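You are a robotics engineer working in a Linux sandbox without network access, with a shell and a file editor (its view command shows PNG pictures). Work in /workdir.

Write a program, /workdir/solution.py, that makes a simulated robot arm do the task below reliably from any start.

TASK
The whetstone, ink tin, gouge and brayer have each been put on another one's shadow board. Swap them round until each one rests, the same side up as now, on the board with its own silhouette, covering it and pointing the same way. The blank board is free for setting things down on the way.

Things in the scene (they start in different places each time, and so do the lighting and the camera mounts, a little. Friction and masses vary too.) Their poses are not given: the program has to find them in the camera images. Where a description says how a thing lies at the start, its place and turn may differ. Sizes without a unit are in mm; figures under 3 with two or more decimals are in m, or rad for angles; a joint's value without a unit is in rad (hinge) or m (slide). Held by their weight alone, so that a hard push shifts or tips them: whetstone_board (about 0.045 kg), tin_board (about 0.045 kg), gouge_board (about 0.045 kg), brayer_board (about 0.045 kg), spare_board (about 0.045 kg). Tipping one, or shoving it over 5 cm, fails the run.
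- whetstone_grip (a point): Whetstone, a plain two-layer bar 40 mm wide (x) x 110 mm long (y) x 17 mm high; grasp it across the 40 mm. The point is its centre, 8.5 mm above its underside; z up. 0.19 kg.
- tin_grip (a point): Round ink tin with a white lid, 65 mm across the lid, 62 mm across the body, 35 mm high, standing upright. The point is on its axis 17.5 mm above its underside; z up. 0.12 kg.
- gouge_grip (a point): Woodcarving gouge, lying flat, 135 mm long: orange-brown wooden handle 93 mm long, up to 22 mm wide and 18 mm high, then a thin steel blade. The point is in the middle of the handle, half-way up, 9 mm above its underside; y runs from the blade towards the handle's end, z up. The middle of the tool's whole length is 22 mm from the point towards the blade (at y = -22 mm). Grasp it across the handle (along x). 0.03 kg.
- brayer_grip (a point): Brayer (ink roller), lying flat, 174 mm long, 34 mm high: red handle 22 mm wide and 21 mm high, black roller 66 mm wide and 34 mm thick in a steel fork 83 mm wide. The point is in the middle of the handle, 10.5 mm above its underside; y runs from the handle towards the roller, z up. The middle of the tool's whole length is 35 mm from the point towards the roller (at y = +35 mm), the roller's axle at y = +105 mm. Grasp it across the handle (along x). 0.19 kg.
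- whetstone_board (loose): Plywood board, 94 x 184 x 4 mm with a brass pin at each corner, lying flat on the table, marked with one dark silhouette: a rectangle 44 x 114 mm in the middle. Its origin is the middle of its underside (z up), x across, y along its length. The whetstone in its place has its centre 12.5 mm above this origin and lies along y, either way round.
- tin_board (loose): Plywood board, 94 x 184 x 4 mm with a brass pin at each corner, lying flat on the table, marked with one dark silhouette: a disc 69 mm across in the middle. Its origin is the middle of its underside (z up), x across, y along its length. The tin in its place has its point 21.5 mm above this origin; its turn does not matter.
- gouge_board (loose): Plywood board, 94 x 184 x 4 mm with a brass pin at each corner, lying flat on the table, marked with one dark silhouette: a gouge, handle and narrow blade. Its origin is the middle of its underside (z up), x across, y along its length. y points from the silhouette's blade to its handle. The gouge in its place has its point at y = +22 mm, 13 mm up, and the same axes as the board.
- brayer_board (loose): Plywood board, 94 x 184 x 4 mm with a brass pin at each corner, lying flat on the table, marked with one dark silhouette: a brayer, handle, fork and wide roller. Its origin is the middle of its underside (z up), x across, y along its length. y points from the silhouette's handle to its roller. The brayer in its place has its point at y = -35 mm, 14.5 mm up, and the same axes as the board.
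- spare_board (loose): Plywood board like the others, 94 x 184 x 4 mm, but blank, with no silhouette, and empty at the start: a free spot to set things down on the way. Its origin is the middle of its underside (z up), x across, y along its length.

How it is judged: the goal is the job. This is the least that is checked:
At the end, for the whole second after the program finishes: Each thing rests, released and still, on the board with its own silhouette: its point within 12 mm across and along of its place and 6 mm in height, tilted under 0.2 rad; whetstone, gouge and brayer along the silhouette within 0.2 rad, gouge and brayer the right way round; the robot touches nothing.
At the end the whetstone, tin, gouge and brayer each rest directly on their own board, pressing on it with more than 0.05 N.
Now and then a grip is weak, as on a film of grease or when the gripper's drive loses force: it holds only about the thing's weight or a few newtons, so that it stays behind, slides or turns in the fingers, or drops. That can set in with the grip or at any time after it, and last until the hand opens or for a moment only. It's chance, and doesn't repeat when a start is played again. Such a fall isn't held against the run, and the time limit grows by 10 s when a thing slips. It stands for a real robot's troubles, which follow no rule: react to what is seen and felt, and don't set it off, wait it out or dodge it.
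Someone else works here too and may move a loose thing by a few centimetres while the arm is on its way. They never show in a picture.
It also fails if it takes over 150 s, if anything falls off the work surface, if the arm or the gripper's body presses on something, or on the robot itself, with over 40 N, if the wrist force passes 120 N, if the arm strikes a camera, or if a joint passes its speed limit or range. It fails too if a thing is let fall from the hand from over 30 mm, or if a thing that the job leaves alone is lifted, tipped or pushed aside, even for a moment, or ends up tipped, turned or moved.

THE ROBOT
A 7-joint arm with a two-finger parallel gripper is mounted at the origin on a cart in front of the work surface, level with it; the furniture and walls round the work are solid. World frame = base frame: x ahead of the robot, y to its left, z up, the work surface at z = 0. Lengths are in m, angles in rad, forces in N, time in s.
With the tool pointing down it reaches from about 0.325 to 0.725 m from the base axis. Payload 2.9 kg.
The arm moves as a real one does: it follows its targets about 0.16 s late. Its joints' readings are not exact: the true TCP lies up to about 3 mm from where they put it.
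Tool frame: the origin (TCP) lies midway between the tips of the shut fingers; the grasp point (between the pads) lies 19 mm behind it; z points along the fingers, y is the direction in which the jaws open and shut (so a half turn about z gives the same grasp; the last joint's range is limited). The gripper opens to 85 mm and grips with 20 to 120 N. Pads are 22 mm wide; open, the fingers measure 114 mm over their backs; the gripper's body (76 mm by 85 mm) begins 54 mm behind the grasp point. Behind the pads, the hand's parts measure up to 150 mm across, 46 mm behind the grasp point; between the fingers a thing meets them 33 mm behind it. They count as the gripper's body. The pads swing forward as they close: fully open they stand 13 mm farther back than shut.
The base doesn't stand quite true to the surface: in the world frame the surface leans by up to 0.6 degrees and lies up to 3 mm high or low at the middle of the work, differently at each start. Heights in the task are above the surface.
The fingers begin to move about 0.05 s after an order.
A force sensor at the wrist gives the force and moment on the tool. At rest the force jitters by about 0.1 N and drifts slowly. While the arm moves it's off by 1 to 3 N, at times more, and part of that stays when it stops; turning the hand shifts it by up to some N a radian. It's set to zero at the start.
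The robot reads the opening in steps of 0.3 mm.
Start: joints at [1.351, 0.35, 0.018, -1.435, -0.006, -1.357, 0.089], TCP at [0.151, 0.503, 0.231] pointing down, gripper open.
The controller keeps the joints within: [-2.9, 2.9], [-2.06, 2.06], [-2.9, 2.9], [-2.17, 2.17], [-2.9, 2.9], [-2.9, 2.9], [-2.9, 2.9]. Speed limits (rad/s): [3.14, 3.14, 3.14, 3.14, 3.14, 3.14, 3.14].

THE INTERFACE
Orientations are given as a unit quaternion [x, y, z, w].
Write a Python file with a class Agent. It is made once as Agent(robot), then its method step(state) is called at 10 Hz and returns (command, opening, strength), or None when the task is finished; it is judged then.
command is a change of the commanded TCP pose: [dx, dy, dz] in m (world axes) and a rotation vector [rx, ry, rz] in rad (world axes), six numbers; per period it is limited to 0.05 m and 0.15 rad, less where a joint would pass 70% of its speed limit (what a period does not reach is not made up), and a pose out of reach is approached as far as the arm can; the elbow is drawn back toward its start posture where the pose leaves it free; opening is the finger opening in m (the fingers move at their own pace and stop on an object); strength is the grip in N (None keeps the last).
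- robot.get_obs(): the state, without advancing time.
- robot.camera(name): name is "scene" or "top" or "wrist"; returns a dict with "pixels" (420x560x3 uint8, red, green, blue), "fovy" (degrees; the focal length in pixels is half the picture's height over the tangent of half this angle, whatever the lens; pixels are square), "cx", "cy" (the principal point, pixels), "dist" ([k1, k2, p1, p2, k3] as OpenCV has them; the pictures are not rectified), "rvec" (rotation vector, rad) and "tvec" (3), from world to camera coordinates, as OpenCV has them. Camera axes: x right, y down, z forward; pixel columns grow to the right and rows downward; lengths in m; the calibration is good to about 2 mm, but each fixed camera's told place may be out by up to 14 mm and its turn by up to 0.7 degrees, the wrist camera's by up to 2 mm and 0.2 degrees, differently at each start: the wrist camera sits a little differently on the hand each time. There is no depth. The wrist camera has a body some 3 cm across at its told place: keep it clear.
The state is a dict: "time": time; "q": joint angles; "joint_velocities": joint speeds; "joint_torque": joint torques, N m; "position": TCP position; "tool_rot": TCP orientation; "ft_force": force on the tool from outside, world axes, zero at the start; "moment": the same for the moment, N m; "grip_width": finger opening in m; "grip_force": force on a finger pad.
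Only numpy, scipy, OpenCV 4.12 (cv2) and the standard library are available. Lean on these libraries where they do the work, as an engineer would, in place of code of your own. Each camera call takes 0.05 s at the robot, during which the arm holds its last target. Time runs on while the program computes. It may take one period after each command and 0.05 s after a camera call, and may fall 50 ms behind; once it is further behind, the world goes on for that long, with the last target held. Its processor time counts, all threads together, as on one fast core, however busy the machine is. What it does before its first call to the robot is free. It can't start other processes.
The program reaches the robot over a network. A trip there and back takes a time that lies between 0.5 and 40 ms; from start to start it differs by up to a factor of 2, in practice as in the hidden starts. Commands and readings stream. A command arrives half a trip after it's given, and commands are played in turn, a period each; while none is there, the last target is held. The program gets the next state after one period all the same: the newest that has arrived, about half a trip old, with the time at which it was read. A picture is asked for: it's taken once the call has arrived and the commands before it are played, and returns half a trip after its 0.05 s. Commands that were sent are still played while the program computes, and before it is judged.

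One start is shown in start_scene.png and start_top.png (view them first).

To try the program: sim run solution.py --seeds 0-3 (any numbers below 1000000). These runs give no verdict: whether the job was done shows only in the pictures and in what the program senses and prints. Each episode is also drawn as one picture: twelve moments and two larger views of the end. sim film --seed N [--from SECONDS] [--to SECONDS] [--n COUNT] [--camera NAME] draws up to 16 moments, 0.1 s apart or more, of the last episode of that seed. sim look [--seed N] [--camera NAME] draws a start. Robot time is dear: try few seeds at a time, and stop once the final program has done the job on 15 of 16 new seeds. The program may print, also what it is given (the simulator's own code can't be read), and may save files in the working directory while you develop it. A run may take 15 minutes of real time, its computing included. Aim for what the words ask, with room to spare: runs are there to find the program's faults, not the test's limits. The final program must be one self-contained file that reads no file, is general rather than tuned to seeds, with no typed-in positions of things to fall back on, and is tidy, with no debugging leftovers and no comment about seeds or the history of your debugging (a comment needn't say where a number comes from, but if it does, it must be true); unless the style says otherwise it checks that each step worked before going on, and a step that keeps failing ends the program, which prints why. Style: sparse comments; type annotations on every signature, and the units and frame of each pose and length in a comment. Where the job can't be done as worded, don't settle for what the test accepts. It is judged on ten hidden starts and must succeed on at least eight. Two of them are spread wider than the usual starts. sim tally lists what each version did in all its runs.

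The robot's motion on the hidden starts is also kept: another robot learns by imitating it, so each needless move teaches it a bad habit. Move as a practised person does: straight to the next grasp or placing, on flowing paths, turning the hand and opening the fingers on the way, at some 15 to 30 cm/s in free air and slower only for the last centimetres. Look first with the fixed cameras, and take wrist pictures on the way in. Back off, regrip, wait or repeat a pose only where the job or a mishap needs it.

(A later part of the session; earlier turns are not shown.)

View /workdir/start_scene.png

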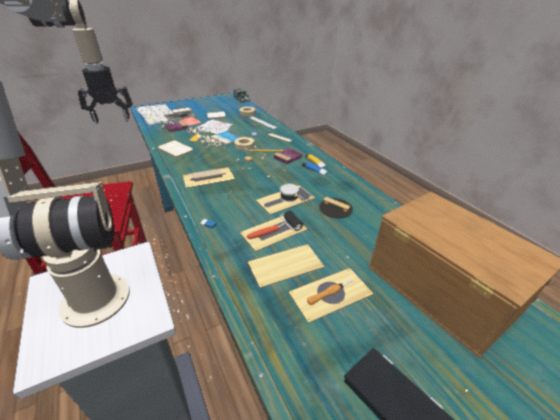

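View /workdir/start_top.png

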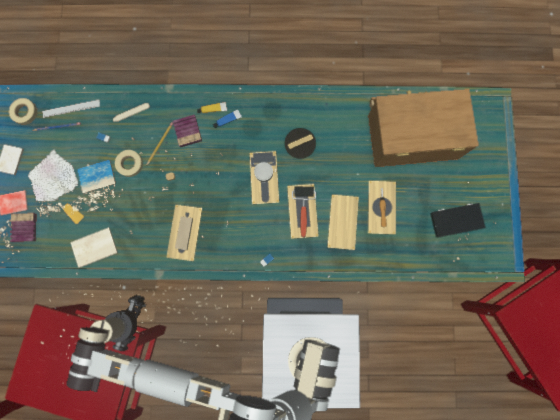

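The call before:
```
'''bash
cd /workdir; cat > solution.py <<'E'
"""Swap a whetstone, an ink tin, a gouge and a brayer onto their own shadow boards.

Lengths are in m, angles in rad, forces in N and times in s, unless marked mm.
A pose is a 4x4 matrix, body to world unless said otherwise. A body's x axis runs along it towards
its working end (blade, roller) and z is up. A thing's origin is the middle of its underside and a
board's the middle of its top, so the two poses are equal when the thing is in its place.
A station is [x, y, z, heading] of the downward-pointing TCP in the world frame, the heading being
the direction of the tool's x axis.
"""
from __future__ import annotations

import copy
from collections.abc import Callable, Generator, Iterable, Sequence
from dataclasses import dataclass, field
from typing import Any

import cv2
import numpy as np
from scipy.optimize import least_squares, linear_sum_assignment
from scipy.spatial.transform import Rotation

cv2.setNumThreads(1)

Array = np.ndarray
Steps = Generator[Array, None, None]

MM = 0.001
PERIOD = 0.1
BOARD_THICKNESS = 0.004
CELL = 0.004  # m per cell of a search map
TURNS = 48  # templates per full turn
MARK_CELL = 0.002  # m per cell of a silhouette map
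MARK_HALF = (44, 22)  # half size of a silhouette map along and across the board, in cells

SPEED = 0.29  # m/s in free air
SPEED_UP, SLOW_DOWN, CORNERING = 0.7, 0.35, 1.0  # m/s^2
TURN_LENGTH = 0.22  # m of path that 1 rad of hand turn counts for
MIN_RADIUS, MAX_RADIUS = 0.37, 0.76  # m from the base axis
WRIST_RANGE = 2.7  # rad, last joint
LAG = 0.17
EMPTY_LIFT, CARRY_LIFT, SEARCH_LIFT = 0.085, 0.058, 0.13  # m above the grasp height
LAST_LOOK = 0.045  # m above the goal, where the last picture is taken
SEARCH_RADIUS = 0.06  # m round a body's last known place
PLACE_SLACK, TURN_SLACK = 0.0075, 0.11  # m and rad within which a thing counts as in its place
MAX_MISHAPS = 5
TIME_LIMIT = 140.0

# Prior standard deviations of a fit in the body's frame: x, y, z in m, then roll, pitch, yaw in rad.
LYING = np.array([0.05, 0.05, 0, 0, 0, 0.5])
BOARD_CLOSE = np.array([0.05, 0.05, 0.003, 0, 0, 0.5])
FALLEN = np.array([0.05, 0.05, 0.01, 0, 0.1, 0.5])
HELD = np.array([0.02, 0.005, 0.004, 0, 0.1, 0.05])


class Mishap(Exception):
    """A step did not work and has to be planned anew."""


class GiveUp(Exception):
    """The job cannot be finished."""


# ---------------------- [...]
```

View /workdir/m.png

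```text
import 2.7251415252685547
0 0.82s 0.81 (1.00) (1.00) (1.00) (0.88) (1.00) 0.79 (0.97) 0.85 (1.00) 0.59 (0.94) 0.78 (0.99) ['b', 'g', 't', 'w'] [210, 266, 179, 636] 137 
1 0.82s 0.81 (1.00) (1.00) (1.00) (0.96) (0.88) 0.80 (0.99) 0.86 (1.00) 0.58 (0.96) 0.78 (0.98) ['b', 'g', 'w', 't'] [121, 243, 202, 573] 123 
2 0.78s 0.84 (1.00) (1.00) (1.00) (0.88) (0.92) 0.83 (1.00) 0.87 (1.00) 0.70 (0.98) 0.73 (0.98) ['b', 'g', 'w', 't'] [286, 255, 158, 608] 133 
3 0.69s 0.80 (1.00) (0.98) (1.00) (1.00) (0.87) 0.85 (1.00) 0.86 (1.00) 0.58 (0.99) 0.76 (1.00) ['g', 'b', 'w', 't'] [237, 249, 42, 580] 19 
4 0.73s 0.77 (1.00) (1.00) (1.00) (0.97) (0.93) 0.81 (1.00) 0.86 (1.00) 0.68 (0.98) 0.77 (0.98) ['g', 'b', 'w', 't'] [215, 243, 25, 824] 15 
5 0.63s 0.83 (1.00) (0.99) (0.96) (1.00) (0.93) 0.81 (1.00) 0.88 (1.00) 0.61 (0.93) 0.77 (1.00) ['b', 'g', 't', 'w'] [135, 314, 208, 693] 126 
6 0.87s 0.84 (1.00) (1.00) (1.00) (0.88) (0.84) 0.84 (1.00) 0.87 (1.00) 0.64 (0.98) 0.77 (0.99) ['g', 'b', 'w', 't'] [239, 281, 47, 925] 19 
7 0.62s 0.73 (1.00) (1.00) (0.99) (0.88) (0.90) 0.84 (1.00) 0.88 (1.00) 0.60 (0.98) 0.84 (0.99) ['g', 'b', 'w', 't'] [211, 306, 51, 896] 26 
8 0.61s 0.81 (1.00) (0.98) (1.00) (1.00) (0.99) 0.85 (0.99) 0.88 (1.00) 0.62 (0.99) 0.84 (0.99) ['b', 'g', 't', 'w'] [197, 253, 207, 679] 117 
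9 0.89s 0.84 (1.00) (1.00) (1.00) (0.82) (0.98) 0.82 (0.99) 0.88 (1.00) 0.65 (0.96) 0.82 (1.00) ['g', 'b', 't', 'w'] [150, 249, 26, 785] 13 
10 0.93s 0.82 (1.00) (1.00) (0.88) (1.00) (0.98) 0.59 (0.92) 0.86 (1.00) 0.56 (0.96) 0.78 (0.98) ['g', 'b', 'w', 't'] [163, 236, 29, 815] 9 
11 0.98s 0.83 (1.00) (1.00) (1.00) (0.87) (0.92) 0.81 (1.00) 0.86 (1.00) 0.63 (0.98) 0.81 (1.00) ['g', 'b', 'w', 't'] [201, 292, 52, 868] 25 
12 1.04s 0.85 (1.00) (1.00) (1.00) (0.98) (0.88) 0.81 (0.99) 0.87 (1.00) 0.66 (0.98) 0.77 (0.98) ['g', 'b', 'w', 't'] [92, 199, 41, 792] 17 
13 0.84s 0.82 (1.00) (1.00) (1.00) (0.88) (0.94) 0.86 (1.00) 0.87 (1.00) 0.54 (0.94) 0.74 (0.98) ['g', 'b', 't', 'w'] [161, 289, 33, 932] 9 
14 1.03s 0.78 (1.00) (1.00) (0.90) (1.00) (0.91) 0.76 (0.96) 0.86 (1.00) 0.65 (0.89) 0.84 (0.98) ['g', 'b', 't', 'w'] [210, 261, 31, 944] 13 
15 0.82s 0.81 (1.00) (1.00) (1.00) (0.80) (0.90) 0.81 (1.00) 0.87 (1.00) 0.56 (0.95) 0.83 (1.00) ['b', 'g', 't', 'w'] [249, 313, 203, 757] 144 
16 0.69s 0.80 (1.00) (1.00) (1.00) (0.91) (0.89) 0.82 (0.99) 0.88 (1.00) 0.57 (0.96) 0.83 (0.99) ['b', 'g', 't', 'w'] [149, 281, 191, 580] 139 
17 0.55s 0.76 (1.00) (1.00) (1.00) (0.89) (0.91) 0.77 (1.00) 0.86 (1.00) 0.66 (0.98) 0.83 (0.98) ['b', 'g', 'w', 't'] [259, 259, 175, 690] 123 
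18 0.64s 0.86 (1.00) (1.00) (1.00) (0.84) (0.97) 0.82 (0.99) 0.87 (1.00) 0.66 (0.98) 0.79 (0.99) ['b', 'g', 'w', 't'] [182, 220, 147, 624] 141 
19 0.75s 0.84 (1.00) (1.00) (1.00) (0.81) (0.93) 0.81 (1.00) 0.85 (1.00) 0.62 (0.96) 0.75 (0.99) ['g', 'b', 't', 'w'] [109, 244, 35, 762] 19 
20 0.74s 0.84 (1.00) (1.00) (1.00) (0.98) (0.97) 0.79 (0.97) 0.87 (1.00) 0.56 (0.94) 0.55 (0.81) ['b', 'g', 't', 'w'] [135, 247, 163, 520] 131 
21 0.68s 0.84 (1.00) (1.00) (0.99) (1.00) (0.98) 0.78 (1.00) 0.88 (1.00) 0.61 (0.85) 0.72 (0.96) ['g', 'b', 't', 'w'] [133, 225, 20, 728] 2 
22 0.62s 0.85 (1.00) (1.00) (1.00) (0.88) (0.97) 0.82 (1.00) 0.87 (1.00) 0.70 (0.98) 0.77 (0.97) ['g', 'b', 'w', 't'] [144, 220, 29, 757] 12 
23 0.71s 0.82 (1.00) (1.00) (0.96) (1.00) (1.00) 0.79 (1.00) 0.86 (1.00) 0.69 (1.00) 0.76 (0.96) ['b', 'g', 'w', 't'] [139, 189, 122, 559] 82 
24 0.77s 0.80 (1.00) (1.00) (1.00) (0.89) (0.98) 0.80 (0.99) 0.87 (1.00) 0.58 (0.99) 0.78 (1.00) ['g', 'b', 't', 'w'] [167, 351, 31, 921] 14 
25 0.85s 0.78 (1.00) (0.99) (1.00) (0.86) (0.90) 0.80 (0.99) 0.87 (1.00) 0.60 (0.93) 0.79 (0.98) ['g', 'b', 't', 'w'] [180, 268, 30, 929] 9 
26 0.99s 0.76 (1.00) (1.00) (1.00) (0.97) (0.96) 0.81 (0.99) 0.85 (1.00) 0.67 (0.95) 0.80 (0.99) ['g', 'b', 'w', 't'] [278, 204, 17, 875] 1 
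27 0.99s 0.83 (1.00) (1.00) (1.00) (0.91) (0.91) 0.81 (1.00) 0.88 (1.00) 0.55 (0.93) 0.76 (0.99) ['b', 'g', 't', 'w'] [257, 310, 196, 671] 133 
28 0.87s 0.82 (1.00) (1.00) (1.00) (0.91) (1.00) 0.85 (1.00) 0.86 (1.00) 0.68 (0.94) 0.82 (0.98) ['g', 'b', 't', 'w'] [251, 277, 42, 811] 21 
29 1.00s 0.83 (1.00) (1.00) (1.00) (0.94) (0.88) 0.74 (0.97) 0.83 (1.00) 0.58 (0.98) 0.75 (0.99) ['g', 'b', 't', 'w'] [64, 259, 14, 786] 8 
30 0.84s 0.81 (1.00) (1.00) (1.00) (0.84) (0.97) 0.82 (0.97) 0.87 (1.00) 0.58 (0.95) 0.79 (0.99) ['b', 'g', 'w', 't'] [274, 245, 167, 599] 142 
31 0.75s 0.86 (1.00) (1.00) (1.00) (0.97) (0.87) 0.83 (1.00) 0.88 (1.00) 0.66 (0.98) 0.75 (0.99) ['b', 'g', 't', 'w'] [110, 267, 186, 629] 136 
32 0.81s 0.84 (1.00) (1.00) (1.00) (0.94) (0.94) 0.83 (0.99) 0.87 (1.00) 0.73 (0.98) 0.83 (0.97) ['g', 'b', 'w', 't'] [225, 242, 58, 868] 27 
33 0.92s 0.84 (0.97) (1.00) (1.00) (1.00) (0.97) 0.75 (0.99) 0.87 (1.00) 0.59 (0.99) 0.75 (1.00) ['b', 'g', 't', 'w'] [202, 256, 131, 570] 140 
34 0.84s 0.79 (1.00) (1.00) (1.00) (0.97) (0.94) 0.77 (1.00) 0.87 (1.00) 0.52 (0.87) 0.78 (0.98) ['g', 'b', 't', 'w'] [192, 280, 27, 883] 8 
35 0.82s 0.81 (1.00) (1.00) (1.00) (0.81) (0.94) 0.73 (0.99) 0.86 (1.00) 0.56 (0.88) 0.77 (0.98) ['g', 'b', 't', 'w'] [179, 279, 29, 850] 10 
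36 0.75s 0.82 (1.00) (1.00) (1.00) (0.87) (0.91) 0.81 (0.99) 0.87 (1.00) 0.59 (0.96) 0.83 (0.97) ['b', 'g', 't', 'w'] [176, 272, 187, 613] 120 
37 0.80s 0.79 (1.00) (1.00) (0.88) (1.00) (0.98) 0.83 (0.99) 0.89 (1.00) 0.70 (0.95) 0.75 (0.97) ['g', 'b', 'w', 't'] [278, 287, 43, 758] 14 
38 0.92s 0.81 (1.00) (1.00) (1.00) (0.92) (0.94) 0.83 (1.00) 0.88 (1.00) 0.69 (0.99) 0.78 (0.99) ['b', 'g', 'w', 't'] [253, 226, 202, 669] 131 
39 1.01s 0.75 (1.00) (1.00) (1.00) (1.00) (0.84) 0.78 (1.00) 0.86 (1.00) 0.72 (0.98) 0.81 (0.98) ['g', 'b', 't', 'w'] [158, 282, 49, 832] 22 
40 0.57s 0.83 (1.00) (1.00) (0.94) (1.00) (0.99) 0.82 (1.00) 0.87 (1.00) 0.53 (0.91) 0.78 (0.99) ['b', 'g', 't', 'w'] [179, 327, 190, 698] 143 
41 0.64s 0.75 (1.00) (1.00) (1.00) (1.00) (0.87) 0.84 (1.00) 0.88 (1.00) 0.60 (0.95) 0.55 (0.59) ['b', 'g', 't', 'w'] [46, 253, 155, 587] 138 
42 0.86s 0.77 (1.00) (1.00) (1.00) (0.93) (0.94) 0.83 (1.00) 0.88 (1.00) 0.71 (0.98) 0.75 (0.98) ['g', 'b', 'w', 't'] [250, 234, 57, 831] 29 
43 0.74s 0.85 (1.00) (1.00) (1.00) (0.98) (0.97) 0.88 (1.00) 0.88 (1.00) 0.73 (0.98) 0.76 (0.98) ['g', 'b', 'w', 't'] [258, 214, 51, 894] 26 
44 0.77s 0.84 (1.00) (1.00) (1.00) (0.96) (0.96) 0.83 (0.99) 0.84 (1.00) 0.70 (0.96) 0.80 (0.97) ['g', 'b', 'w', 't'] [233, 221, 32, 826] 12 
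45 0.80s 0.79 (1.00) (1.00) (1.00) (1.00) (0.88) 0.85 (1.00) 0.88 (1.00) 0.55 (0.91) 0.80 (0.97) ['b', 'g', 't', 'w'] [203, 248, 140, 541] 143 
46 0.86s 0.79 (1.00) (1.00) (1.00) (0.99) (0.96) 0.81 (0.99) 0.86 (1.00) 0.71 (0.98) 0.78 (0.99) ['b', 'g', 'w', 't'] [260, 226, 197, 657] 140 
47 0.94s 0.78 (1.00) (0.86) (1.00) (1.00) (1.00) 0.76 (1.00) 0.89 (1.00) 0.65 (0.99) 0.76 (0.99) ['b', 'g', 'w', 't'] [241, 239, 266, 622] 82
```

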